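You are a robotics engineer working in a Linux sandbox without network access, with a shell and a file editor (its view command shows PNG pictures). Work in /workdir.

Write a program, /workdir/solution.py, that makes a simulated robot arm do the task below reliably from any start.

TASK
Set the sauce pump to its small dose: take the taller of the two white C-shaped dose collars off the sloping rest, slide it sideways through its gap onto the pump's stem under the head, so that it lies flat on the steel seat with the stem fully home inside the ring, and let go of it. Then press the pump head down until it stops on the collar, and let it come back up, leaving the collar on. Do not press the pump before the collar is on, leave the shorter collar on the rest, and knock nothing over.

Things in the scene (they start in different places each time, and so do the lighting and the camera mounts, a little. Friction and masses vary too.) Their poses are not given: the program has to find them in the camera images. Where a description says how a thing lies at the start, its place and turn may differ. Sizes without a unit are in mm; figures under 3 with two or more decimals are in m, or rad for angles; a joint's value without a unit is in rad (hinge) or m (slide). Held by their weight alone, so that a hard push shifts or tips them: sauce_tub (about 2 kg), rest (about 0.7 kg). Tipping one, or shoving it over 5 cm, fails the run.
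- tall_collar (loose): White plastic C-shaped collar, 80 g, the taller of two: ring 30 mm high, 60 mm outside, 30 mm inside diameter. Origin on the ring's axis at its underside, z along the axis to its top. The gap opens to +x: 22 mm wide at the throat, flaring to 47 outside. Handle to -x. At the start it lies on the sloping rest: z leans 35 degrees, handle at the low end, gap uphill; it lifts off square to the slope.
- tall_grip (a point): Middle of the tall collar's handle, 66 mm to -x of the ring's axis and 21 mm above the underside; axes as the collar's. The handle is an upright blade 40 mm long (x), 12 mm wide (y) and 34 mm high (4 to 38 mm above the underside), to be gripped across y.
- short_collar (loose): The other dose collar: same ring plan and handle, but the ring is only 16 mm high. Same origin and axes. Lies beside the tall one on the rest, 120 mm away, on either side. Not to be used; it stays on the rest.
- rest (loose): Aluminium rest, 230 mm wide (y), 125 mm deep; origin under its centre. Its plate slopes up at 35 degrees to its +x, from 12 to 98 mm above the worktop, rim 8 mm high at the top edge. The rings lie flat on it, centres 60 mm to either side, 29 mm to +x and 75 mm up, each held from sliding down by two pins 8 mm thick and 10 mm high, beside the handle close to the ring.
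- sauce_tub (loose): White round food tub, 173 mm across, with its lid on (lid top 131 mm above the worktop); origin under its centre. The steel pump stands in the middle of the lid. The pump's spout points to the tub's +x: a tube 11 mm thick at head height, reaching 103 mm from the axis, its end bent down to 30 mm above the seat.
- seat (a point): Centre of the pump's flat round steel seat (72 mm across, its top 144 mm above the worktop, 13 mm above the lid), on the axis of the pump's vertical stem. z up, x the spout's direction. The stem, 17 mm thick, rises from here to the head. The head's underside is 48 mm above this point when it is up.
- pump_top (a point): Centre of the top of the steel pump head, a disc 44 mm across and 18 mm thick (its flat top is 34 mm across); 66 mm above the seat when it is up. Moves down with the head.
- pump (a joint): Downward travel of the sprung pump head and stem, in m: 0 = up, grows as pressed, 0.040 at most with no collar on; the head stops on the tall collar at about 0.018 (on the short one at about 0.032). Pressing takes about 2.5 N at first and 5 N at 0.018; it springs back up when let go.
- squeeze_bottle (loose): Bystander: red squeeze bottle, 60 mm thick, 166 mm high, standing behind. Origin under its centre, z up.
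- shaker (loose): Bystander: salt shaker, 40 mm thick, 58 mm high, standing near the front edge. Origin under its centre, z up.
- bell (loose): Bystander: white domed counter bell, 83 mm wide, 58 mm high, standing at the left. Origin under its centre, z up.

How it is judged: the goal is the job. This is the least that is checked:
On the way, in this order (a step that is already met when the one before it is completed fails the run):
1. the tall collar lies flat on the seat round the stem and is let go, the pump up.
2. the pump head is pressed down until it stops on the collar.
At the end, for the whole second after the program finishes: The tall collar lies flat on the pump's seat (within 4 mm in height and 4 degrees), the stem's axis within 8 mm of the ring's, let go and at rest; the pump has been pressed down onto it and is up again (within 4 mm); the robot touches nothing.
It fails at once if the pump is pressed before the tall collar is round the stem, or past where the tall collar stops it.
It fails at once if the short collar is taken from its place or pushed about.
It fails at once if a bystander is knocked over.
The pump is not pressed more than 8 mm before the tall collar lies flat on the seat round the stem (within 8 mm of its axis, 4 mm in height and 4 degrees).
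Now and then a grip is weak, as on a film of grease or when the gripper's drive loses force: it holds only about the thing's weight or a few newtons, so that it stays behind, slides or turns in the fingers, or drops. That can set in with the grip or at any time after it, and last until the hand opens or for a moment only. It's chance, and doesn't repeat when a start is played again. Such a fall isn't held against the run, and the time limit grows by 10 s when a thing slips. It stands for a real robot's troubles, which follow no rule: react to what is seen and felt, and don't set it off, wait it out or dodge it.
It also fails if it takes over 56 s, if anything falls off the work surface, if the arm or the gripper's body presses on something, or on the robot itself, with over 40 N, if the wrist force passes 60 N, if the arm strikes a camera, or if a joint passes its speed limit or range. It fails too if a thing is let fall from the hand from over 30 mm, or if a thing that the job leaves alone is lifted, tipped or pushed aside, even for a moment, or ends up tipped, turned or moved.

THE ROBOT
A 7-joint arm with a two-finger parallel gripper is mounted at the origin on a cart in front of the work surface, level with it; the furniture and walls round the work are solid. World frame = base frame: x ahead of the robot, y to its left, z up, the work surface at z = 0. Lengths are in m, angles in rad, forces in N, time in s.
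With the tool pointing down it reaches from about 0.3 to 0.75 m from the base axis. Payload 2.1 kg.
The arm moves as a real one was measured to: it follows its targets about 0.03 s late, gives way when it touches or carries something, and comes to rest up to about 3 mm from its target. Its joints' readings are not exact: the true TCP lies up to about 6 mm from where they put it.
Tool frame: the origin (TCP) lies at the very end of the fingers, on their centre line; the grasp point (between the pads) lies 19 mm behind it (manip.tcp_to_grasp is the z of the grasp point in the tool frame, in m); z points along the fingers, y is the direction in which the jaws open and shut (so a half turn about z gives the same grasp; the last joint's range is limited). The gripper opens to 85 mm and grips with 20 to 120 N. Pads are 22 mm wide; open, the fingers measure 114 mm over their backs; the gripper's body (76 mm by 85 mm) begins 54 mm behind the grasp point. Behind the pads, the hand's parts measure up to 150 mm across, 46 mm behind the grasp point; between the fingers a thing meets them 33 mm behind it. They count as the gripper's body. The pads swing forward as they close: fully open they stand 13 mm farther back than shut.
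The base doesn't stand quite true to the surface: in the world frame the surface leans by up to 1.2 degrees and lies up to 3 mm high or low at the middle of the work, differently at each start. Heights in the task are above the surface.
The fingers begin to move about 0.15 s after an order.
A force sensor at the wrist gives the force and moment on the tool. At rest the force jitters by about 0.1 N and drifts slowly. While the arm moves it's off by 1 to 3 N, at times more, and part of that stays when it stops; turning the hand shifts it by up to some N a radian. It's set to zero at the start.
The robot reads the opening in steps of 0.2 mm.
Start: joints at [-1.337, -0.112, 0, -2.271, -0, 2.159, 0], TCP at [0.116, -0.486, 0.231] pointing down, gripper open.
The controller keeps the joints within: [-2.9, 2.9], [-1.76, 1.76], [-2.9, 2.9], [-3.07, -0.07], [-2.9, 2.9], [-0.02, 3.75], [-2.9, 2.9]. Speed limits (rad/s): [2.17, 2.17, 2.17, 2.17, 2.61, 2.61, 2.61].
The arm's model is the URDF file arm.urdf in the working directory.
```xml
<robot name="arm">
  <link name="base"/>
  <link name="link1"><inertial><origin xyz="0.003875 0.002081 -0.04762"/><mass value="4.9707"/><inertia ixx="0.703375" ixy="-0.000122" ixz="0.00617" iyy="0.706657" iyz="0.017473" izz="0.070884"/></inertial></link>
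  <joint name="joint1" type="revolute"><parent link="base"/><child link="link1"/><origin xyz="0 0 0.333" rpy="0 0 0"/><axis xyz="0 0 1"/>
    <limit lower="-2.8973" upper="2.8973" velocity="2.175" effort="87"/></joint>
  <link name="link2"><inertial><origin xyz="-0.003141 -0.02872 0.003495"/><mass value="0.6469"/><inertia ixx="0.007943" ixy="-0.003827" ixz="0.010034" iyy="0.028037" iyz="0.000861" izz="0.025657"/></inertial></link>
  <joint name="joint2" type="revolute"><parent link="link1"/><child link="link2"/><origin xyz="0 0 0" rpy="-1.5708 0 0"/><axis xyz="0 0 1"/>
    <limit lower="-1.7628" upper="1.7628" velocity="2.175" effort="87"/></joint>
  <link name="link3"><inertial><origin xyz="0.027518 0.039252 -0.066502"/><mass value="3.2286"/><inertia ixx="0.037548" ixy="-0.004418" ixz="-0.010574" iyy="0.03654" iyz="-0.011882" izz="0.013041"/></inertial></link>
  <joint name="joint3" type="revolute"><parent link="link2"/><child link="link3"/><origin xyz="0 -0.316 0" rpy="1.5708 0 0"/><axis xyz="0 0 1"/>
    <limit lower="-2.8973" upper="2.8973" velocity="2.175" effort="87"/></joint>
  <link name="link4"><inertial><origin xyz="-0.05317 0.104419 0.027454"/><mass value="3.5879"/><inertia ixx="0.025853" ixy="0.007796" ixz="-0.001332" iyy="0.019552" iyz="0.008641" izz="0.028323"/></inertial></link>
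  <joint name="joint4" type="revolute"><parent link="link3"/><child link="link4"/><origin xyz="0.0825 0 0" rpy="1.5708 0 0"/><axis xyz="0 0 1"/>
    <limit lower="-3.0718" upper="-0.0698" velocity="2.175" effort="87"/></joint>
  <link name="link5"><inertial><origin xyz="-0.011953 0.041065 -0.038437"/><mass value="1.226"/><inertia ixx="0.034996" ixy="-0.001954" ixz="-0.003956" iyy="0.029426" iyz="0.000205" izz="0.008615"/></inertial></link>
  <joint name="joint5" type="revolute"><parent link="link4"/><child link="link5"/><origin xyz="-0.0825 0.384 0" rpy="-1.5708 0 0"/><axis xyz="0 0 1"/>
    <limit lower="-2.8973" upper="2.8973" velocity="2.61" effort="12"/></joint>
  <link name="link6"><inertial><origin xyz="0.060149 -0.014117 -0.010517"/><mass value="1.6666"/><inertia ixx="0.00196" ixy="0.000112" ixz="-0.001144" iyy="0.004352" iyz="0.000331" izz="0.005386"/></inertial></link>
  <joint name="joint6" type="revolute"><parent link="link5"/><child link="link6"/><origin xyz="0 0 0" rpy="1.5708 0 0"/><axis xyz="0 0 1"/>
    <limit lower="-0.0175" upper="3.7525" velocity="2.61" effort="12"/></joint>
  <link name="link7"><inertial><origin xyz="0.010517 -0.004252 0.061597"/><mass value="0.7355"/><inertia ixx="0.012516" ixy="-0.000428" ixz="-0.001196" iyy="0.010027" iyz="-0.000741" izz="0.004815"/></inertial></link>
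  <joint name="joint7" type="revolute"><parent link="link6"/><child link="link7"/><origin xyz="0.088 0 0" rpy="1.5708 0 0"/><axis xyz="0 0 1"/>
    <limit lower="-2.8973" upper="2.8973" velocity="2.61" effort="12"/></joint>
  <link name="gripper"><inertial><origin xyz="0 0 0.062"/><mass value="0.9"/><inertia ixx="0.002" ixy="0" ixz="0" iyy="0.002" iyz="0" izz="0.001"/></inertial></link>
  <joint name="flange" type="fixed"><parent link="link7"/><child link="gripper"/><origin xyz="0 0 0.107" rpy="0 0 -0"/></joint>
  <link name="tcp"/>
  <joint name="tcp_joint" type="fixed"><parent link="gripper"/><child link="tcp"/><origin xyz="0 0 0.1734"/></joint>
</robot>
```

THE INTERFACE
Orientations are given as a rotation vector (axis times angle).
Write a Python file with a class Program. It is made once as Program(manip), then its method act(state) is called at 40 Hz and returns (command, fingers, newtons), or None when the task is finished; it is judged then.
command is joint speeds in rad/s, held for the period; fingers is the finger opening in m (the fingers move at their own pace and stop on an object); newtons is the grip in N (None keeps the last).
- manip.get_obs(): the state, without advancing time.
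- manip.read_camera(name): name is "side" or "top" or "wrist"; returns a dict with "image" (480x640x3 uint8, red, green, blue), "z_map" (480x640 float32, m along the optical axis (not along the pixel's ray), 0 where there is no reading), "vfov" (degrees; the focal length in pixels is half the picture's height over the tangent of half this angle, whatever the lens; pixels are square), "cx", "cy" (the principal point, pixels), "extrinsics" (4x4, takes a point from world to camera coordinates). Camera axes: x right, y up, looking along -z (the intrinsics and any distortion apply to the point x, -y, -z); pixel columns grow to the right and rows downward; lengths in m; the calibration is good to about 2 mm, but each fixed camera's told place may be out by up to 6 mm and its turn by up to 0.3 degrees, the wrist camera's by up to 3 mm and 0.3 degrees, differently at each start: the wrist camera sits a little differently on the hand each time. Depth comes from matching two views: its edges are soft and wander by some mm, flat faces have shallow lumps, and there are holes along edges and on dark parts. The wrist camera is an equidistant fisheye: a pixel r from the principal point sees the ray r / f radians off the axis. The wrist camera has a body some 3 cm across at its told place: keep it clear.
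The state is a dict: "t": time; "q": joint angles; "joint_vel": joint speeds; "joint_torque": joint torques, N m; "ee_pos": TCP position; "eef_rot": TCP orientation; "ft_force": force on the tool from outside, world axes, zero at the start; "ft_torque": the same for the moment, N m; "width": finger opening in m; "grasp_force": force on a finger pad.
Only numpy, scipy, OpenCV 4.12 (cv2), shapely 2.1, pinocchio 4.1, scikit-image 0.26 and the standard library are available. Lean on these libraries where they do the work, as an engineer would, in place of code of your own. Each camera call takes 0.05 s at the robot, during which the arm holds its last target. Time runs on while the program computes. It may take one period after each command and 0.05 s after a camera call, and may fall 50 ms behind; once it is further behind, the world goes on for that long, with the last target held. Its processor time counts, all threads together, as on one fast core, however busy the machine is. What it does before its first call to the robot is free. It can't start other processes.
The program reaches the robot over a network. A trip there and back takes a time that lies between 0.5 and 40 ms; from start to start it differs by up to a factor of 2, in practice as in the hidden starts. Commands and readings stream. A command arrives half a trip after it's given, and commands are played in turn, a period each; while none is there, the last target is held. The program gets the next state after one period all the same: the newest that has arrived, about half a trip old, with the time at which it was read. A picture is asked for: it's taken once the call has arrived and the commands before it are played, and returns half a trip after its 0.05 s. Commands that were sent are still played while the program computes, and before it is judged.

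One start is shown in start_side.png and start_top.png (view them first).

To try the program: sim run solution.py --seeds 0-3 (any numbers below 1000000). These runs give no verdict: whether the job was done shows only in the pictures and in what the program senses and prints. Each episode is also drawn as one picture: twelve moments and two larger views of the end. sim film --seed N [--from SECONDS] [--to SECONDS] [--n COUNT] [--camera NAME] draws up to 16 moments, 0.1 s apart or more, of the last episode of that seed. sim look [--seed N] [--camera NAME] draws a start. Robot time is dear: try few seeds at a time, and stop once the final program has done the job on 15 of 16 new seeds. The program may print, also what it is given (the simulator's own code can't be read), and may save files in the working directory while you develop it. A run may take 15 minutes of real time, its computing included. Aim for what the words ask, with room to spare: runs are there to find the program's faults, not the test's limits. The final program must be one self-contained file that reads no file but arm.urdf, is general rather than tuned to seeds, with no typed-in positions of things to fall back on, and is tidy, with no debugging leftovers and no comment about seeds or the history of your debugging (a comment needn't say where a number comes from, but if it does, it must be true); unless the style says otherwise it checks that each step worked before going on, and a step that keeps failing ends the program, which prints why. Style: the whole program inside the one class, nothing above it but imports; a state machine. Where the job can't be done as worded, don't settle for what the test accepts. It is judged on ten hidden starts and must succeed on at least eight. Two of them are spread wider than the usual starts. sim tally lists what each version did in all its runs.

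View /workdir/start_side.png

View /workdir/start_top.png

```bash
cd /workdir; ls -la; sim --help; sim run --help; sim look --help; nproc; python3 -V
```

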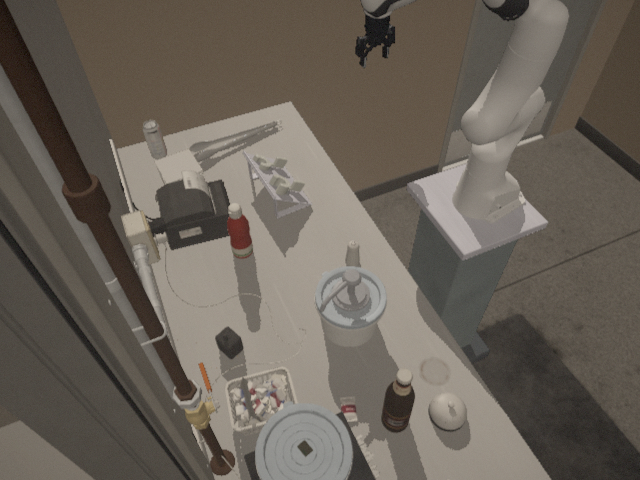

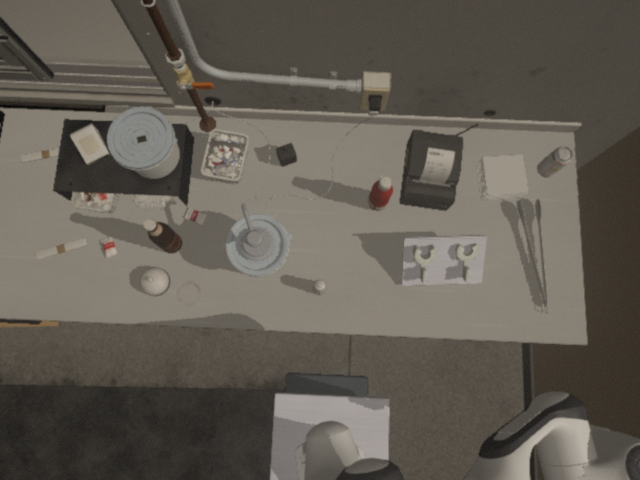

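```text
total 888
drwxr-xr-x  3 agent agent   4096 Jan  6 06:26 .
drwxr-xr-x 23 root  root    4096 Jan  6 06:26 ..
-rw-r--r--  1 agent agent   3563 Jan  1  1970 arm.urdf
drwxr-xr-x  2 agent agent   4096 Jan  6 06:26 pics
-rw-r--r--  1 agent agent 469687 Jan  1  1970 start_side.png
-rw-r--r--  1 agent agent 417798 Jan  1  1970 start_top.png
usage: sim [-h] {run,look,film,tally} ...

positional arguments:
  {run,look,film,tally}

options:
  -h, --help            show this help message and exit
usage: sim run [-h] [--seeds SEEDS] [--film] program

positional arguments:
  program

options:
  -h, --help     show this help message and exit
  --seeds SEEDS
  --film
usage: sim look [-h] [--seed SEED] [--camera CAMERA]

options:
  -h, --help       show this help message and exit
  --seed SEED
  --camera CAMERA
4
Python 3.13.15
```

```bash
cd /workdir; mkdir -p dev data; cat > dev/cap.py <<'E'
import numpy as np, pickle, time, os
class Program:
    def __init__(s, manip):
        s.m=manip
        print([a for a in dir(manip) if not a.startswith('_')], manip.tcp_to_grasp)
    def act(s, st):
        d={n:s.m.read_camera(n) for n in ('top','side','wrist')}
        d['st']=st
        i=len([f for f in os.listdir('data') if f.startswith('cap')])
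        pickle.dump(d,open(f'data/cap{i}.pkl','wb'))
        print(i,st)
        for n in ('top','side','wrist'):
            print(n,{k:np.round(v,3) for k,v in d[n].items() if k not in('image','z_map')}, np.linalg.inv(d[n]['extrinsics'])[:3,3])
        return None
E
sim run dev/cap.py --seeds 0-7; ls pics data; sim film --help; sim tally
```

```text
seed 0: ran (1.47 s)
  peaks (forces smoothed over 0.04 s; joint_speed as a share of its limit): {'wrist_N': 0.08, 'joint_speed': 0.0}
  printed:
    ['MotionError', 'get_obs', 'read_camera', 'tcp_to_grasp'] -0.0187
    0 {'t': 0.0, 'q': array([-1.33702967e+00, -1.12296482e-01,  7.91787048e-05, -2.27272816e+00,
           -4.13295907e-05,  2.15861011e+00,  5.63437022e-05]), 'joint_vel': array([-0.00090839,  0.00062003, -0.00074029,  0.000417  ,  0.00052537,
            0.00098885,  0.00045344]), 'joint_torque': array([ -0.07806958, -26.19628621,  -0.17017665,  23.3992126 ,
             0.58928864,   2.78681491,  -0.06222304]), 'ee_pos': array([ 0.11564129, -0.48551015,  0.23073788]), 'eef_rot': array([-2.46452717e+00,  1.94649070e+00,  2.28681142e-03]), 'ft_force': array([0., 0., 0.]), 'ft_torque': array([-0.00220189, -0.00142426, -0.00331199]), 'grasp_force': 0.0, 'width': 0.085374}
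    top {'vfov': np.float64(50.664), 'cx': np.float64(317.848), 'cy': np.float64(244.086), 'extrinsics': array([[-0.004, -1.   , -0.01 ,  0.061],
           [ 0.979, -0.006,  0.205, -0.588],
           [-0.205, -0.009,  0.979, -1.362],
           [ 0.   ,  0.   ,  0.   ,  1.   ]])} [0.29716997 0.04481556 1.45425263]
    side {'vfov': np.float64(50.019), 'cx': np.float64(316.713), 'cy': np.float64(235.94), 'extrinsics': array([[-0.922,  0.387, -0.002,  0.497],
           [-0.3  , -0.712,  0.635,  0.092],
           [ 0.244,  0.586,  0.772, -1.585],
           [ 0.   ,  0.   ,  0.   ,  1.   ]])} [0.87337765 0.80264805 1.16643255]
    wrist {'vfov': np.float64(65.706), 'cx': np.float64(323.768), 'cy': np.float64(232.028), 'extrinsics': array([[ 0.973,  0.232,  0.001,  0.011],
           [-0.224,  0.94 , -0.259,  0.516],
           [-0.06 ,  0.251,  0.966, -0.249],
           [ 0.   ,  0.   ,  0.   ,  1.   ]])} [ 0.08908624 -0.42453109  0.37415651]
seed 1: ran (1.47 s)
  peaks (forces smoothed over 0.04 s; joint_speed as a share of its limit): {'wrist_N': 0.05, 'joint_speed': 0.0}
  printed:
    ['MotionError', 'get_obs', 'read_camera', 'tcp_to_grasp'] -0.0187
    2 {'t': 0.0, 'q': array([-1.33699377e+00, -1.12260898e-01,  1.45145751e-05, -2.27276611e+00,
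           -2.99839019e-05,  2.15871042e+00, -1.51123497e-05]), 'joint_vel': array([-8.08259132e-04,  1.83528426e-05,  1.00322064e-03,  8.81720509e-04,
            5.56157189e-04,  3.13983656e-04,  2.63565764e-04]), 'joint_torque': array([  0.42644746, -26.39302124,   0.38566061,  23.34088779,
             0.60002816,   2.77353688,  -0.06511181]), 'ee_pos': array([ 0.11563222, -0.4855209 ,  0.23071172]), 'eef_rot': array([-2.46456571e+00,  1.94644750e+00,  2.23749338e-03]), 'ft_force': array([0., 0., 0.]), 'ft_torque': array([ 0.0032683 , -0.00747773,  0.00221236]), 'grasp_force': 0.0, 'width': 0.085374}
    top {'vfov': np.float64(50.664), 'cx': np.float64(317.848), 'cy': np.float64(244.086), 'extrinsics': array([[-0.019, -1.   ,  0.005,  0.051],
           [ 0.986, -0.018,  0.165, -0.555],
           [-0.165,  0.008,  0.986, -1.378],
           [ 0.   ,  0.   ,  0.   ,  1.   ]])} [0.32043734 0.05189928 1.45092513]
    side {'vfov': np.float64(50.019), 'cx': np.float64(316.713), 'cy': np.float64(235.94), 'extrinsics': array([[-0.917,  0.399,  0.01 ,  0.495],
           [-0.3  , -0.704,  0.644,  0.096],
           [ 0.264,  0.588,  0.765, -1.619],
           [ 0.   ,  0.   ,  0.   ,  1.   ]])} [0.91002895 0.82186716 1.17191734]
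    wrist {'vfov': np.float64(65.706), 'cx': np.float64(323.768), 'cy': np.float64(232.028), 'extrinsics': array([[ 0.973,  0.232,  0.001,  0.011],
           [-0.224,  0.94 , -0.259,  0.516],
           [-0.06 ,  0.251,  0.966, -0.249],
           [ 0.   ,  0.   ,  0.   ,  1.   ]])} [ 0.08908226 -0.4245322   0.37415553]
seed 2: ran (1.54 s, 0.07 s of it while the program computed)
  peaks (forces smoothed over 0.04 s; joint_speed as a share of its limit): {'wrist_N': 0.08, 'joint_speed': 0.0}
  printed:
    ['MotionError', 'get_obs', 'read_camera', 'tcp_to_grasp'] -0.0187
    1 {'t': 0.0, 'q': array([-1.33694510e+00, -1.12262467e-01,  6.60689910e-05, -2.27273183e+00,
           -7.07620679e-05,  2.15873423e+00,  8.91388395e-06]), 'joint_vel': array([ 0.00057409,  0.00047899,  0.00032024, -0.00086142,  0.00049053,
            0.00041931, -0.00022976]), 'joint_torque': array([ -0.20118623, -26.14857131,  -0.31703464,  23.41376277,
             0.59231572,   2.79133117,  -0.07312657]), 'ee_pos': array([ 0.1156778 , -0.48553207,  0.2307301 ]), 'eef_rot': array([-2.46471514e+00,  1.94636837e+00,  2.20275351e-03]), 'ft_force': array([0., 0., 0.]), 'ft_torque': array([ 0.00082311,  0.00429422, -0.0023388 ]), 'grasp_force': 0.0, 'width': 0.085374}
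    top {'vfov': np.float64(50.664), 'cx': np.float64(317.848), 'cy': np.float64(244.086), 'extrinsics': array([[-0.024, -0.999, -0.022,  0.061],
           [ 0.979, -0.028,  0.203, -0.57 ],
           [-0.204, -0.016,  0.979, -1.386],
           [ 0.   ,  0.   ,  0.   ,  1.   ]])} [0.27752377 0.02232125 1.47403698]
    side {'vfov': np.float64(50.019), 'cx': np.float64(316.713), 'cy': np.float64(235.94), 'extrinsics': array([[-0.915,  0.404, -0.012,  0.507],
           [-0.325, -0.718,  0.615,  0.136],
           [ 0.24 ,  0.566,  0.789, -1.601],
           [ 0.   ,  0.   ,  0.   ,  1.   ]])} [0.89148625 0.79916172 1.18480399]
    wrist {'vfov': np.float64(65.706), 'cx': np.float64(323.768), 'cy': np.float64(232.028), 'extrinsics': array([[ 0.973,  0.232,  0.001,  0.011],
           [-0.224,  0.94 , -0.259,  0.516],
           [-0.061,  0.251,  0.966, -0.249],
           [ 0.   ,  0.   ,  0.   ,  1.   ]])} [ 0.0890955  -0.42452886  0.37415771]
seed 3: ran (1.47 s)
  peaks (forces smoothed over 0.04 s; joint_speed as a share of its limit): {'wrist_N': 0.06, 'joint_speed': 0.0}
  printed:
    ['MotionError', 'get_obs', 'read_camera', 'tcp_to_grasp'] -0.0187
    3 {'t': 0.0, 'q': array([-1.33697802e+00, -1.12267129e-01,  5.17811043e-05, -2.27273888e+00,
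            1.68599680e-05,  2.15869128e+00,  2.03166810e-05]), 'joint_vel': array([ 1.01991206e-04,  2.52443614e-04, -2.78370746e-04, -7.26438956e-04,
           -4.75209549e-05, -4.23907835e-04,  6.30519639e-06]), 'joint_torque': array([ -0.5581648 , -26.43674315,  -0.71893195,  23.30331763,
             0.58466117,   2.77344188,  -0.05633285]), 'ee_pos': array([ 0.11566743, -0.48551956,  0.23072548]), 'eef_rot': array([-2.46454291e+00,  1.94644681e+00,  2.18605860e-03]), 'ft_force': array([0., 0., 0.]), 'ft_torque': array([-0.0021752 , -0.00302392, -0.0046241 ]), 'grasp_force': 0.0, 'width': 0.085374}
    top {'vfov': np.float64(50.664), 'cx': np.float64(317.848), 'cy': np.float64(244.086), 'extrinsics': array([[-0.012, -1.   , -0.011,  0.053],
           [ 0.978, -0.014,  0.208, -0.566],
           [-0.208, -0.008,  0.978, -1.375],
           [ 0.   ,  0.   ,  0.   ,  1.   ]])} [0.26884185 0.03391552 1.46277764]
    side {'vfov': np.float64(50.019), 'cx': np.float64(316.713), 'cy': np.float64(235.94), 'extrinsics': array([[-0.934,  0.358, -0.002,  0.506],
           [-0.284, -0.739,  0.611,  0.117],
           [ 0.218,  0.571,  0.791, -1.578],
           [ 0.   ,  0.   ,  0.   ,  1.   ]])} [0.84927459 0.80630771 1.17834839]
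    wrist {'vfov': np.float64(65.706), 'cx': np.float64(323.768), 'cy': np.float64(232.028), 'extrinsics': array([[ 0.973,  0.232,  0.001,  0.011],
           [-0.224,  0.94 , -0.259,  0.516],
           [-0.061,  0.251,  0.966, -0.249],
           [ 0.   ,  0.   ,  0.   ,  1.   ]])} [ 0.08910339 -0.42452787  0.37415533]
seed 4: ran (1.47 s)
  peaks (forces smoothed over 0.04 s; joint_speed as a share of its limit): {'wrist_N': 0.05, 'joint_speed': 0.0}
  printed:
    ['MotionError', 'get_obs', 'read_camera', 'tcp_to_grasp'] -0.0187
    5 {'t': 0.0, 'q': array([-1.33698518e+00, -1.12258689e-01,  2.48514910e-05, -2.27270940e+00,
           -2.24818007e-05,  2.15869051e+00, -5.81004954e-05]), 'joint_vel': array([-3.17131026e-04, -1.59334879e-03, -4.24830845e-04, -6.01116730e-04,
            2.95188446e-04, -1.68891015e-04, -5.67468015e-05]), 'joint_torque': array([  0.32404404, -26.50226575,   0.2551895 ,  23.30160235,
             0.585329  ,   2.77772682,  -0.07986213]), 'ee_pos': array([ 0.11564685, -0.48553624,  0.23073453]), 'eef_rot': array([-2.46463556e+00,  1.94638723e+00,  2.18992371e-03]), 'ft_force': array([0., 0., 0.]), 'ft_torque': array([ 0.00858888, -0.00616889,  0.00922347]), 'grasp_force': 0.0, 'width': 0.085374}
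    top {'vfov': np.float64(50.664), 'cx': np.float64(317.848), 'cy': np.float64(244.086), 'extrinsics': array([[-0.072, -0.997, -0.002,  0.079],
           [ 0.978, -0.071,  0.196, -0.588],
           [-0.195,  0.013,  0.981, -1.361],
           [ 0.   ,  0.   ,  0.   ,  1.   ]])} [0.31562107 0.05362115 1.44941603]
    side {'vfov': np.float64(50.019), 'cx': np.float64(316.713), 'cy': np.float64(235.94), 'extrinsics': array([[-0.94 ,  0.34 ,  0.029,  0.525],
           [-0.242, -0.725,  0.645,  0.056],
           [ 0.24 ,  0.599,  0.763, -1.607],
           [ 0.   ,  0.   ,  0.   ,  1.   ]])} [0.89341553 0.82600466 1.17550224]
    wrist {'vfov': np.float64(65.706), 'cx': np.float64(323.768), 'cy': np.float64(232.028), 'extrinsics': array([[ 0.973,  0.232,  0.001,  0.011],
           [-0.224,  0.94 , -0.259,  0.516],
           [-0.06 ,  0.251,  0.966, -0.249],
           [ 0.   ,  0.   ,  0.   ,  1.   ]])} [ 0.08908152 -0.42453226  0.37415507]
seed 5: ran (1.47 s)
  peaks (forces smoothed over 0.04 s; joint_speed as a share of its limit): {'wrist_N': 0.04, 'joint_speed': 0.0}
  printed:
    ['MotionError', 'get_obs', 'read_camera', 'tcp_to_grasp'] -0.0187
    4 {'t': 0.0, 'q': array([-1.33697710e+00, -1.12301402e-01,  3.71343935e-05, -2.27279093e+00,
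           -1.68496103e-05,  2.15863880e+00, -6.91079064e-05]), 'joint_vel': array([-4.90789152e-04, -4.59749492e-04,  3.53541029e-04,  8.08723215e-05,
            4.51217102e-04, -8.93720852e-04, -1.35599570e-04]), 'joint_torque': array([ -0.11301875, -26.05450575,  -0.21621842,  23.4317867 ,
             0.58692095,   2.79677134,  -0.05700217]), 'ee_pos': array([ 0.11564719, -0.48549008,  0.23071444]), 'eef_rot': array([-2.46461684e+00,  1.94631610e+00,  2.29822047e-03]), 'ft_force': array([0., 0., 0.]), 'ft_torque': array([-0.00072586,  0.00194289,  0.00311448]), 'grasp_force': 0.0, 'width': 0.085374}
    top {'vfov': np.float64(50.664), 'cx': np.float64(317.848), 'cy': np.float64(244.086), 'extrinsics': array([[-0.037, -0.999, -0.021,  0.064],
           [ 0.977, -0.04 ,  0.211, -0.577],
           [-0.211, -0.012,  0.977, -1.381],
           [ 0.   ,  0.   ,  0.   ,  1.   ]])} [0.27360128 0.02338765 1.47262671]
    side {'vfov': np.float64(50.019), 'cx': np.float64(316.713), 'cy': np.float64(235.94), 'extrinsics': array([[-0.901,  0.434, -0.005,  0.476],
           [-0.345, -0.709,  0.615,  0.147],
           [ 0.263,  0.556,  0.788, -1.604],
           [ 0.   ,  0.   ,  0.   ,  1.   ]])} [0.90194699 0.79026878 1.17643516]
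    wrist {'vfov': np.float64(65.706), 'cx': np.float64(323.768), 'cy': np.float64(232.028), 'extrinsics': array([[ 0.973,  0.232,  0.001,  0.011],
           [-0.224,  0.94 , -0.259,  0.516],
           [-0.061,  0.251,  0.966, -0.249],
           [ 0.   ,  0.   ,  0.   ,  1.   ]])} [ 0.08909042 -0.42453008  0.37415772]
seed 6: ran (1.47 s)
  peaks (forces smoothed over 0.04 s; joint_speed as a share of its limit): {'wrist_N': 0.09, 'joint_speed': 0.0}
  printed:
    ['MotionError', 'get_obs', 'read_camera', 'tcp_to_grasp'] -0.0187
    6 {'t': 0.0, 'q': array([-1.33703301e+00, -1.12304593e-01,  1.43391709e-05, -2.27275206e+00,
           -8.15449356e-05,  2.15873085e+00, -6.53633987e-06]), 'joint_vel': array([ 1.64128343e-05, -1.11072832e-04, -2.31326888e-04,  2.12992407e-04,
            1.85129576e-04, -5.33557164e-04,  2.29134625e-04]), 'joint_torque': array([  0.34831386, -26.2942723 ,   0.28313334,  23.36337842,
             0.581343  ,   2.78409675,  -0.07278469]), 'ee_pos': array([ 0.11560758, -0.4855434 ,  0.23074167]), 'eef_rot': array([-2.46461131e+00,  1.94652223e+00,  2.18290922e-03]), 'ft_force': array([0., 0., 0.]), 'ft_torque': array([0.00377862, 0.00137508, 0.00175255]), 'grasp_force': 0.0, 'width': 0.085374}
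    top {'vfov': np.float64(50.664), 'cx': np.float64(317.848), 'cy': np.float64(244.086), 'extrinsics': array([[ 0.023, -1.   , -0.004,  0.024],
           [ 0.983,  0.022,  0.183, -0.568],
           [-0.182, -0.008,  0.983, -1.4  ],
           [ 0.   ,  0.   ,  0.   ,  1.   ]])} [0.30189565 0.02484046 1.48058989]
    side {'vfov': np.float64(50.019), 'cx': np.float64(316.713), 'cy': np.float64(235.94), 'extrinsics': array([[-0.92 ,  0.392,  0.013,  0.489],
           [-0.301, -0.727,  0.617,  0.128],
           [ 0.252,  0.563,  0.787, -1.608],
           [ 0.   ,  0.   ,  0.   ,  1.   ]])} [0.8926475  0.8064214  1.18001496]
    wrist {'vfov': np.float64(65.706), 'cx': np.float64(323.768), 'cy': np.float64(232.028), 'extrinsics': array([[ 0.973,  0.232,  0.001,  0.011],
           [-0.224,  0.94 , -0.259,  0.516],
           [-0.06 ,  0.251,  0.966, -0.249],
           [ 0.   ,  0.   ,  0.   ,  1.   ]])} [ 0.08908099 -0.42453272  0.37415619]
seed 7: ran (1.47 s)
  peaks (forces smoothed over 0.04 s; joint_speed as a share of its limit): {'wrist_N': 0.05, 'joint_speed': 0.0}
  printed:
    ['MotionError', 'get_obs', 'read_camera', 'tcp_to_grasp'] -0.0187
    7 {'t': 0.0, 'q': array([-1.33701918e+00, -1.12261575e-01,  5.87574701e-05, -2.27280528e+00,
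           -2.39850166e-05,  2.15864961e+00, -8.45120460e-06]), 'joint_vel': array([ 5.36286698e-05,  5.16612607e-04,  8.32798075e-04, -4.75162016e-04,
            6.12637426e-04,  5.27821313e-04, -3.49469309e-04]), 'joint_torque': array([ -0.35130379, -26.12990059,  -0.51538991,  23.43328959,
             0.58536476,   2.7803759 ,  -0.05804041]), 'ee_pos': array([ 0.11563401, -0.48548586,  0.23068901]), 'eef_rot': array([-2.46452566e+00,  1.94639874e+00,  2.35981824e-03]), 'ft_force': array([0., 0., 0.]), 'ft_torque': array([-0.00461247,  0.0030889 ,  0.00836802]), 'grasp_force': 0.0, 'width': 0.085374}
    top {'vfov': np.float64(50.664), 'cx': np.float64(317.848), 'cy': np.float64(244.086), 'extrinsics': array([[-0.016, -1.   ,  0.008,  0.029],
           [ 0.98 , -0.014,  0.199, -0.565],
           [-0.199,  0.011,  0.98 , -1.358],
           [ 0.   ,  0.   ,  0.   ,  1.   ]])} [0.28423763 0.03580063 1.4425658 ]
    side {'vfov': np.float64(50.019), 'cx': np.float64(316.713), 'cy': np.float64(235.94), 'extrinsics': array([[-0.929,  0.37 ,  0.011,  0.502],
           [-0.283, -0.731,  0.621,  0.089],
           [ 0.238,  0.574,  0.784, -1.566],
           [ 0.   ,  0.   ,  0.   ,  1.   ]])} [0.86392319 0.77776365 1.16597097]
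    wrist {'vfov': np.float64(65.706), 'cx': np.float64(323.768), 'cy': np.float64(232.028), 'extrinsics': array([[ 0.973,  0.232,  0.001,  0.011],
           [-0.224,  0.94 , -0.259,  0.516],
           [-0.061,  0.251,  0.966, -0.249],
           [ 0.   ,  0.   ,  0.   ,  1.   ]])} [ 0.08910574 -0.42452771  0.37415841]
8 run
data:
cap0.pkl
cap1.pkl
cap2.pkl
cap3.pkl
cap4.pkl
cap5.pkl
cap6.pkl
cap7.pkl

pics:
usage: sim film [-h] [--seed SEED] [--from START] [--to STOP] [--n N]
                [--camera CAMERA]

options:
  -h, --help       show this help message and exit
  --seed SEED
  --from START
  --to STOP
  --n N
  --camera CAMERA
version 1, dev/cap.py: 8 runs, on seeds 0-7; peak wrist force 0 N, highest fall 0 mm, largest shift of a thing to be left alone 0 mm
The program as it stands hasn't run.
```

```bash
cd /workdir; cat > dev/v.py <<'E'
import numpy as np, pickle, cv2
def cloud(c,fish=False):
    z=c['z_map'];f=240/np.tan(np.radians(c['vfov'])/2)
    v,u=np.mgrid[:480,:640]
    x=(u-c['cx'])/f;y=(v-c['cy'])/f
    if fish:
        r=np.hypot(x,y)+1e-9;k=np.tan(r)/r;x=x*k;y=y*k
    P=np.stack([x*z,-y*z,-z],-1)
    T=np.linalg.inv(c['extrinsics'])
    return P@T[:3,:3].T+T[:3,3]
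E
cat > dev/a.py <<'E'
from v import *
ims=[];hs=[]
for i in range(8):
    d=pickle.load(open(f'../data/cap{i}.pkl','rb'))
    c=d['top'];P=cloud(c)
    h=cv2.applyColorMap(np.clip((P[...,2]+.02)/.25*255,0,255).astype('u1'),cv2.COLORMAP_TURBO);h[c['z_map']==0]=0
    ims.append(c['image'][100:350,120:600,::-1]);hs.append(h[100:350,120:600])
g=lambda a:np.vstack([np.hstack(a[i:i+2]) for i in range(0,8,2)])
cv2.imwrite('../pics/a.png',cv2.resize(g(ims),None,fx=1.6,fy=1.6));cv2.imwrite('../pics/b.png',cv2.resize(g(hs),None,fx=1.6,fy=1.6))
cv2.imwrite('../pics/c.png',d['wrist']['image'][...,::-1])
from scipy.spatial.transform import Rotation as R
st=d['st'];T=np.eye(4);T[:3,:3]=R.from_rotvec(st['eef_rot']).as_matrix();T[:3,3]=st['ee_pos']
print(np.round(np.linalg.inv(T)@np.linalg.inv(d['wrist']['extrinsics']),4));print(T)
E
cd dev; python3 a.py
```

View /workdir/pics/a.png

View /workdir/pics/b.png

View /workdir/pics/c.png

```text
[[-1.000e-04 -9.655e-01 -2.604e-01 -6.570e-02]
 [-1.000e+00 -1.000e-04  6.000e-04  1.170e-02]
 [-6.000e-04  2.604e-01 -9.655e-01 -1.433e-01]
 [ 0.000e+00  0.000e+00  0.000e+00  1.000e+00]]
[[ 2.31731101e-01 -9.72779770e-01 -4.64700751e-04  1.15634009e-01]
 [-9.72778037e-01 -2.31731565e-01  1.83639932e-03 -4.85485864e-01]
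 [-1.89409794e-03  2.64998489e-05 -9.99998206e-01  2.30689010e-01]
 [ 0.00000000e+00  0.00000000e+00  0.00000000e+00  1.00000000e+00]]
```

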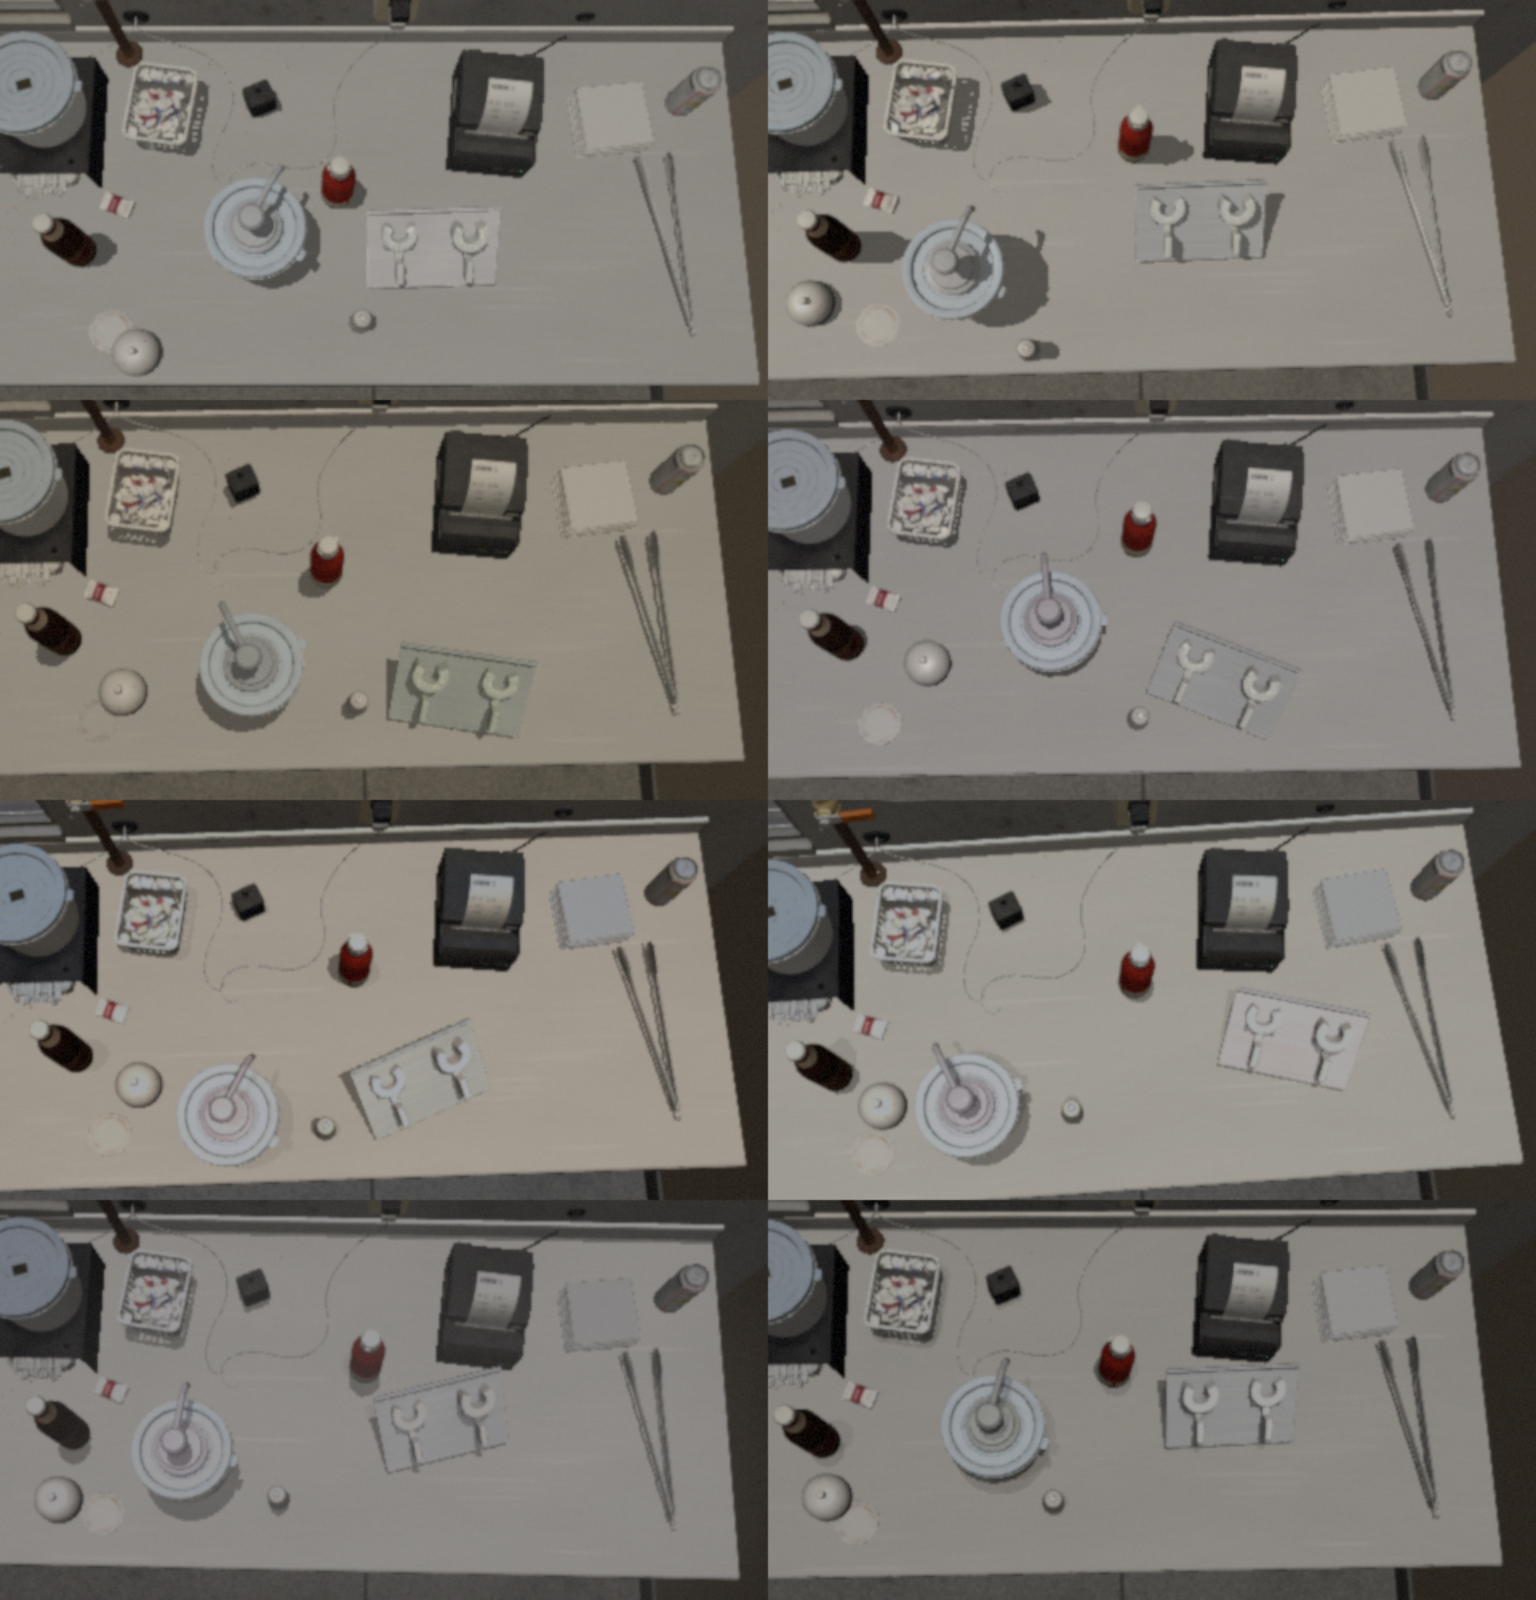

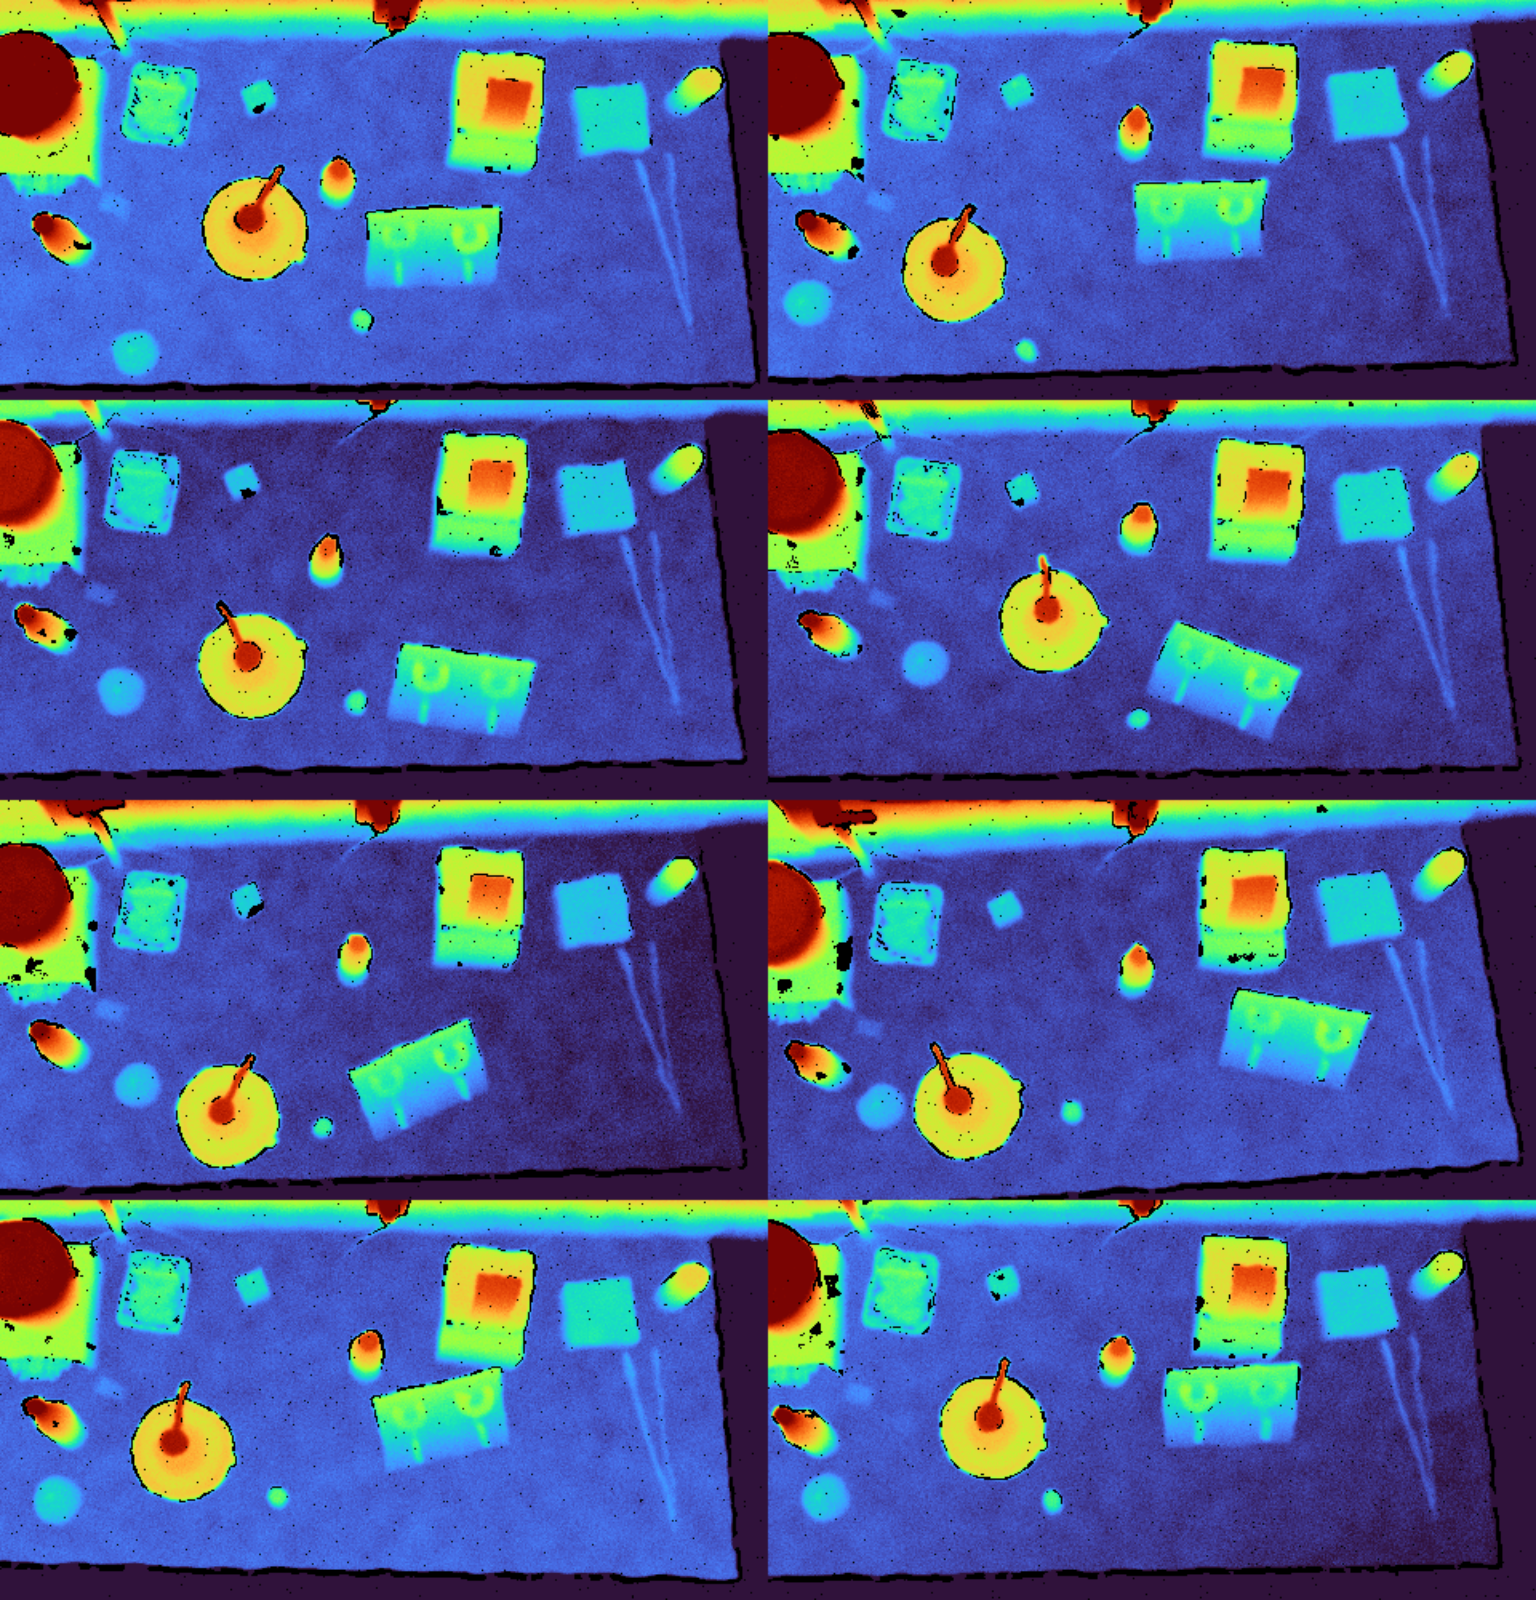

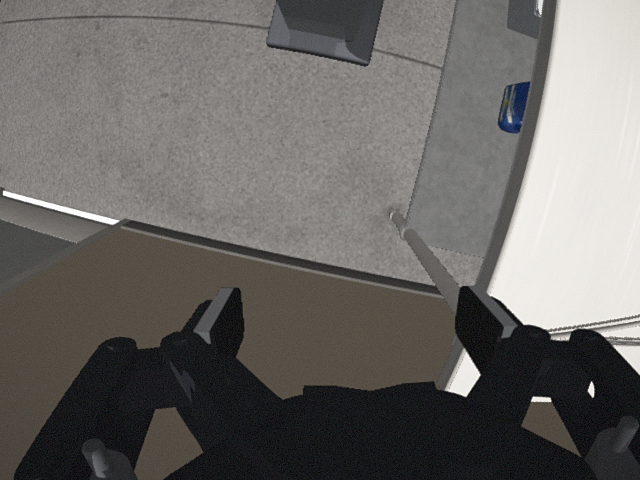

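```bash
cd /workdir; cat > dev/core.py <<'E'
import numpy as np, cv2, pinocchio as pin, pickle, os, time
from scipy import ndimage
from scipy.spatial.transform import Rotation as Rot
class Core:
    DT=.025
    def __init__(s, manip):
        s.m=manip
        s.model=pin.buildModelFromUrdf('arm.urdf' if os.path.exists('arm.urdf') else '../arm.urdf'); s.data=s.model.createData(); s.tcp=s.model.getFrameId('tcp')
        s.lo=s.model.lowerPositionLimit; s.hi=s.model.upperPositionLimit
        s.fing=.085; s.N=60; s.gen=None; s.log=[]; s.shots={}
    def pose(s,p=(0,0,0),yaw=0,pitch=0,roll=0):
        T=np.eye(4);T[:3,:3]=Rot.from_euler('ZYX',[yaw,pitch,roll]).as_matrix();T[:3,3]=p;return T
    def fk(s,q):
        pin.framesForwardKinematics(s.model,s.data,q);return s.data.oMf[s.tcp].homogeneous.copy()
    def ik(s,T,q,relax=0):
        q=q.copy()
        for i in range(relax+12):
            J=pin.computeFrameJacobian(s.model,s.data,q,s.tcp,pin.LOCAL_WORLD_ALIGNED)
            C=s.fk(q);e=np.r_[T[:3,3]-C[:3,3],pin.log3(T[:3,:3]@C[:3,:3].T)]
            if i>=relax and np.abs(e).max()<1e-5:break
            Ji=J.T@np.linalg.inv(J@J.T+1e-5*np.eye(6));dq=Ji@e
            if i<relax:
                g=20*(np.maximum(s.lo+.35-q,0)-np.maximum(q-s.hi+.35,0));g[2]-=q[2]
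                dq+=.1*(g-Ji@J@g)
            q+=dq*min(1,.3/np.abs(dq).max())
        return q
    def cloud(s,c,fish):
        z=c['z_map'];f=240/np.tan(np.radians(c['vfov'])/2)
        v,u=np.mgrid[:480,:640]
        x=(u-c['cx'])/f;y=(v-c['cy'])/f
        if fish:
            r=np.hypot(x,y)+1e-9;k=np.tan(r)/r;x=x*k;y=y*k
        P=np.stack([x*z,-y*z,-z],-1)[z>0]
        T=np.linalg.inv(c['extrinsics'])
        return P@T[:3,:3].T+T[:3,3]
    def survey(s,c):
        P=s.cloud(c,False)
        P=P[(P[:,0]>.2)&(P[:,0]<.9)&(abs(P[:,1])<.7)&(P[:,2]>-.04)&(P[:,2]<.3)]
        A=np.c_[P[:,:2],np.ones(len(P))];k=np.zeros(3)
        for tol in(.025,.012,.006,.004):
            m=abs(P[:,2]-A@k)<tol;k=np.linalg.lstsq(A[m],P[m,2],rcond=None)[0]
        s.table=s.pose((0,0,k[2]),0,-k[0],k[1])
        P=(P-s.table[:3,3])@s.table[:3,:3]
        g=.004;o=np.array([.2,-.7]);H=np.full((176,351),-1,'f4')
        ij=np.clip(np.round((P[:,:2]-o)/g).astype(int),0,[175,350]);np.maximum.at(H,tuple(ij.T),P[:,2])
        H=np.where(H<-.5,cv2.dilate(H,np.ones((3,3))),H).clip(0)
        x,y=np.mgrid[-36:37,-36:37]*g
        def match(t,m):
            r=cv2.matchTemplate(H,t.astype('f4'),cv2.TM_SQDIFF,mask=m.astype('f4'))/m.sum()
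            i=np.unravel_index(r.argmin(),r.shape);return np.sqrt(r[i]),o+(np.array(i)+36)*g
        r=np.hypot(x,y)
        tub=match(np.select([r<.02,r<.036,r<.087],[.21,.144,.131]),(r<.016)|((r>.03)&(r<.08))|((r>.096)&(r<.104)))
        best=[]
        for yaw in np.radians(np.arange(-90,91,5)):
            u=x*np.cos(yaw)+y*np.sin(yaw);v=-x*np.sin(yaw)+y*np.cos(yaw)
            ins=(abs(u)<.058)&(abs(v)<.11);out=(abs(v)>.12)&(abs(v)<.13)&(abs(u)<.06)
            best.append((*match(np.where(ins,.058+.7*u,0),ins|out),yaw))
        best.sort(key=lambda b:b[0])
        return tub,best[0]
    def send(s,q):
        v=(q-s.q)/s.DT;s.q=q;yield v
    def wait(s,t):
        for _ in range(int(t/s.DT)):yield np.zeros(7)
    def movej(s,q1,T=None):
        q0=s.q;T=T or max(.4,np.abs(q1-q0).max()*1.875/1.8)
        n=int(T/s.DT)
        for u in np.arange(1,n+1)/n:yield from s.send(q0+(q1-q0)*u**3*(10-15*u+6*u*u))
    def movel(s,B,T):
        A=s.fk(s.q);w=pin.log3(A[:3,:3].T@B[:3,:3]);n=int(T/s.DT)
        for u in np.arange(1,n+1)/n:
            u=u**3*(10-15*u+6*u*u);C=np.eye(4);C[:3,:3]=A[:3,:3]@pin.exp3(u*w);C[:3,3]=A[:3,3]+u*(B[:3,3]-A[:3,3])
            yield from s.send(s.ik(C,s.q))
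    def shot(s,n):
        yield from s.wait(.4)
        s.shots[n]=dict(s.m.read_camera('wrist'),st=s.st)
        C=s.fk(s.q);M=s.fk(s.st['q'])
        print(n,'t',s.st['t'],'err mm',np.round(1e3*(M-C)[:3,3],1),'deg',np.round(np.degrees(pin.log3(M[:3,:3]@C[:3,:3].T)),2),'q',np.round(s.q,2),'F',np.round(s.st['ft_force'],2),np.round(s.st['ft_torque'],3),s.st['width'],s.st['grasp_force'])
    def act(s,st):
        s.st=st
        if s.gen is None:s.q=st['q'].copy();s.gen=s.run()
        v=next(s.gen,None)
        s.log.append((st,s.q))
        if v is None:
            i=len([f for f in os.listdir('data') if f.startswith('ex')])
            pickle.dump((s.shots,s.log,s.table),open(f'data/ex{i}.pkl','wb'));return None
        return v,s.fing,s.N
E
cat > dev/t.py <<'E'
from core import *
c=Core(None)
for i in range(8):
    d=pickle.load(open(f'../data/cap{i}.pkl','rb'));t=time.time();print(c.survey(d['top']),time.time()-t)
E
cd dev; python3 t.py; cd ..
(cat dev/core.py; cat <<'E'
class Program(Core):
    def run(s):
        tub,rest=s.survey(s.m.read_camera('top'))
        Rs=s.table@s.pose((*rest[1],0),rest[2]);S=Rs@s.pose((.029,0,.075),0,-np.radians(35))
        G=s.pose((-.066,0,.008),np.pi,0,np.pi)
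        seed=np.array([-.4,0,0,-2.2,0,2.4,2.4])
        up=lambda z,x=0,y=0:s.pose((x,y,z))
        yield from s.movej(s.ik(S@up(.14,-.0)@G,seed,60));yield from s.shot('rest')
        yield from s.movel(S@up(.07,0,.06)@G,1.);yield from s.shot('c1')
        yield from s.movel(S@up(.07,0,-.06)@G,1.);yield from s.shot('c2')
        yield from s.movel(S@up(.04,0,-.06)@G,.6);yield from s.shot('c3')
        yield from s.movel(s.pose((-.0,0,.17))@S@up(.04,0,-.06)@G,1.)
        az=np.arctan2(tub[1][1],tub[1][0]);Z=s.table@s.pose((*tub[1],.144),az+.6)
        yield from s.movej(s.ik(Z@up(.16)@G,s.q,60));yield from s.shot('p1')
        yield from s.movel(Z@up(.09,-.02)@G,1.);yield from s.shot('p2')
        yield from s.movel(Z@up(.04,-.03)@G,1.);yield from s.shot('p3')
        yield from s.movel(Z@up(.01,-.02)@G,1.);yield from s.shot('p4')
        s.fing=0
        yield from s.wait(1);yield from s.shot('p5')
E
) > dev/e1.py; sim run dev/e1.py --seeds 0-1
```

```text
((np.float64(0.019032639550617524), array([0.588, 0.16 ])), (np.float64(0.012029561123000698), array([ 0.552, -0.148]), np.float64(0.0))) 0.7149994373321533
((np.float64(0.017050878510303836), array([0.504, 0.272])), (np.float64(0.011523162790455652), array([ 0.576, -0.16 ]), np.float64(0.0))) 0.6536500453948975
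((np.float64(0.017979288668220586), array([0.496, 0.152])), (np.float64(0.012526585111047664), array([ 0.436, -0.208]), np.float64(-0.17453292519943295))) 0.6301553249359131
((np.float64(0.02142595806286727), array([0.584, 0.104])), (np.float64(0.012802089999863873), array([ 0.468, -0.188]), np.float64(-0.4363323129985824))) 0.6209397315979004
((np.float64(0.01773863219369408), array([0.436, 0.204])), (np.float64(0.012398236901605577), array([ 0.48 , -0.144]), np.float64(0.3490658503988659))) 0.6290905475616455
((np.float64(0.019777155967098833), array([0.476, 0.244])), (np.float64(0.012715108961746638), array([ 0.544, -0.324]), np.float64(-0.3490658503988659))) 0.6423521041870117
((np.float64(0.01910711131193936), array([0.524, 0.268])), (np.float64(0.012027357581365654), array([ 0.584, -0.192]), np.float64(0.2617993877991494))) 0.6397581100463867
((np.float64(0.021226367661569764), array([0.572, 0.18 ])), (np.float64(0.012904003687791796), array([ 0.6 , -0.24]), np.float64(0.08726646259971647))) 0.6533911228179932
seed 0: ran (16.52 s, 0.94 s of it while the program computed)
  peaks (forces smoothed over 0.04 s; joint_speed as a share of its limit): {'wrist_N': 6.4, 'joint_speed': 0.89}
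  printed:
    rest t 2.7167 err mm [ 0.4 -0.7 -0. ] deg [-0.16  0.05  0.05] q [-0.23 -0.26  0.   -2.78  1.41  3.    1.56] F [ 1.91 -4.42  1.39] [-0.206  0.872 -0.059] 0.08505 0.0
    c1 t 4.1833 err mm [ 0.6 -0.5 -0. ] deg [ 0.01 -0.05  0.09] q [-0.16  0.02  0.09 -2.54  2.21  3.08  0.88] F [ 1.8  -4.71  1.51] [-0.209  0.885 -0.062] 0.08505 0.0
    c2 t 5.6417 err mm [-0.  -0.9  0.6] deg [-0.23 -0.08  0.03] q [-0.32  0.07 -0.04 -2.52  1.71  2.92  1.14] F [ 1.9  -4.49  1.63] [-0.195  0.885 -0.046] 0.08505 0.0
    c3 t 6.675 err mm [ 0.8 -1.1  0.2] deg [-0.13  0.05  0.03] q [-0.31  0.18 -0.04 -2.44  1.83  2.92  1.02] F [ 1.81 -4.43  1.95] [-0.195  0.884 -0.05 ] 0.08505 0.0
    p1 t 9.0333 err mm [ 0.6 -0.2  0.2] deg [-0.04 -0.12  0.09] q [ 0.16 -0.02  0.03 -1.93  0.01  1.91  2.46] F [ 2.18 -1.77  0.34] [-0.048 -0.146  0.005] 0.08505 0.0
    p2 t 10.5 err mm [0.5 0.3 0.2] deg [-0.08 -0.13 -0.03] q [ 0.15 -0.02  0.02 -2.11  0.01  2.1   2.44] F [ 2.48 -1.37  0.19] [-0.062 -0.149  0.01 ] 0.08505 0.0
    p3 t 11.9667 err mm [0.6 0.3 0.3] deg [-0.09 -0.12 -0.02] q [ 0.14  0.02  0.01 -2.2   0.01  2.22  2.42] F [ 2.43 -1.4  -0.12] [-0.059 -0.15   0.007] 0.08505 0.0
    p4 t 13.425 err mm [ 0.9 -0.8  0.5] deg [-0.04 -0.1   0.15] q [ 0.15  0.08  0.02 -2.21  0.01  2.29  2.44] F [ 2.32 -1.92  0.19] [-0.077 -0.149  0.006] 0.08505 0.0
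    p5 t 14.8833 err mm [ 0.9 -0.8  0.5] deg [-0.04 -0.11  0.15] q [ 0.15  0.08  0.02 -2.21  0.01  2.29  2.44] F [ 2.08 -1.82  0.01] [-0.072 -0.148  0.01 ] 0.0 0.0
seed 1: ran (16.61 s, 0.68 s of it while the program computed)
  peaks (forces smoothed over 0.04 s; joint_speed as a share of its limit): {'wrist_N': 3.99, 'joint_speed': 0.93}
  printed:
    rest t 2.8083 err mm [ 0.3 -0.5  0.4] deg [-0.1   0.01  0.2 ] q [-0.7  -0.58  0.32 -3.05  1.41  2.85  1.63] F [-4.01  1.93 -1.56] [0.158 0.952 0.01 ] 0.08505 0.0
    c1 t 4.2667 err mm [0.8 0.1 0.2] deg [ 0.03 -0.05  0.14] q [-0.79 -0.22  0.62 -2.81  2.27  3.    0.93] F [-4.24  1.74 -1.41] [0.159 0.952 0.01 ] 0.08505 0.0
    c2 t 5.725 err mm [ 0.1 -1.2  0.6] deg [-0.25 -0.04  0.01] q [-0.94 -0.13  0.37 -2.76  1.81  2.88  1.01] F [-4.25  1.67 -1.28] [0.171 0.955 0.009] 0.08505 0.0
    c3 t 6.7667 err mm [ 1.  -0.9  0.3] deg [-0.07 -0.05  0.15] q [-0.95  0.01  0.39 -2.67  1.99  2.91  0.82] F [-3.74  1.58 -1.24] [0.16  0.951 0.004] 0.08505 0.0
    p1 t 9.4 err mm [1.2 0.  0.5] deg [ 0.12 -0.31 -0.06] q [ 0.1  -0.26  0.1  -2.21  0.03  1.94  2.43] F [-1.79 -0.37  0.06] [-0.003 -0.082 -0.025] 0.08505 0.0
    p2 t 10.8667 err mm [0.3 0.9 0.2] deg [ 0.07 -0.11 -0.05] q [ 0.09 -0.25  0.09 -2.39  0.03  2.12  2.4 ] F [-1.69  0.06  0.05] [ 0.009 -0.082 -0.012] 0.08505 0.0
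    p3 t 12.325 err mm [0.4 1.  0.5] deg [ 0.07 -0.1  -0.05] q [ 0.09 -0.21  0.08 -2.48  0.03  2.26  2.39] F [-1.52 -0.43  0.14] [ 0.008 -0.083 -0.005] 0.08505 0.0
    p4 t 13.7833 err mm [ 0.9 -0.2  0.7] deg [ 0.15 -0.08  0.1 ] q [ 0.09 -0.13  0.09 -2.49  0.03  2.34  2.41] F [-1.62 -0.05  0.18] [-0.004 -0.096 -0.016] 0.08505 0.0
    p5 t 15.25 err mm [ 0.9 -0.2  0.7] deg [ 0.15 -0.08  0.1 ] q [ 0.09 -0.13  0.09 -2.49  0.03  2.34  2.41] F [-1.59  0.11 -0.06] [-0.004 -0.097 -0.01 ] 0.0 0.0
seed 0 drawn, picture: /workdir/pics/film_10_0.png
seed 1 drawn, picture: /workdir/pics/film_10_1.png
2 run
```

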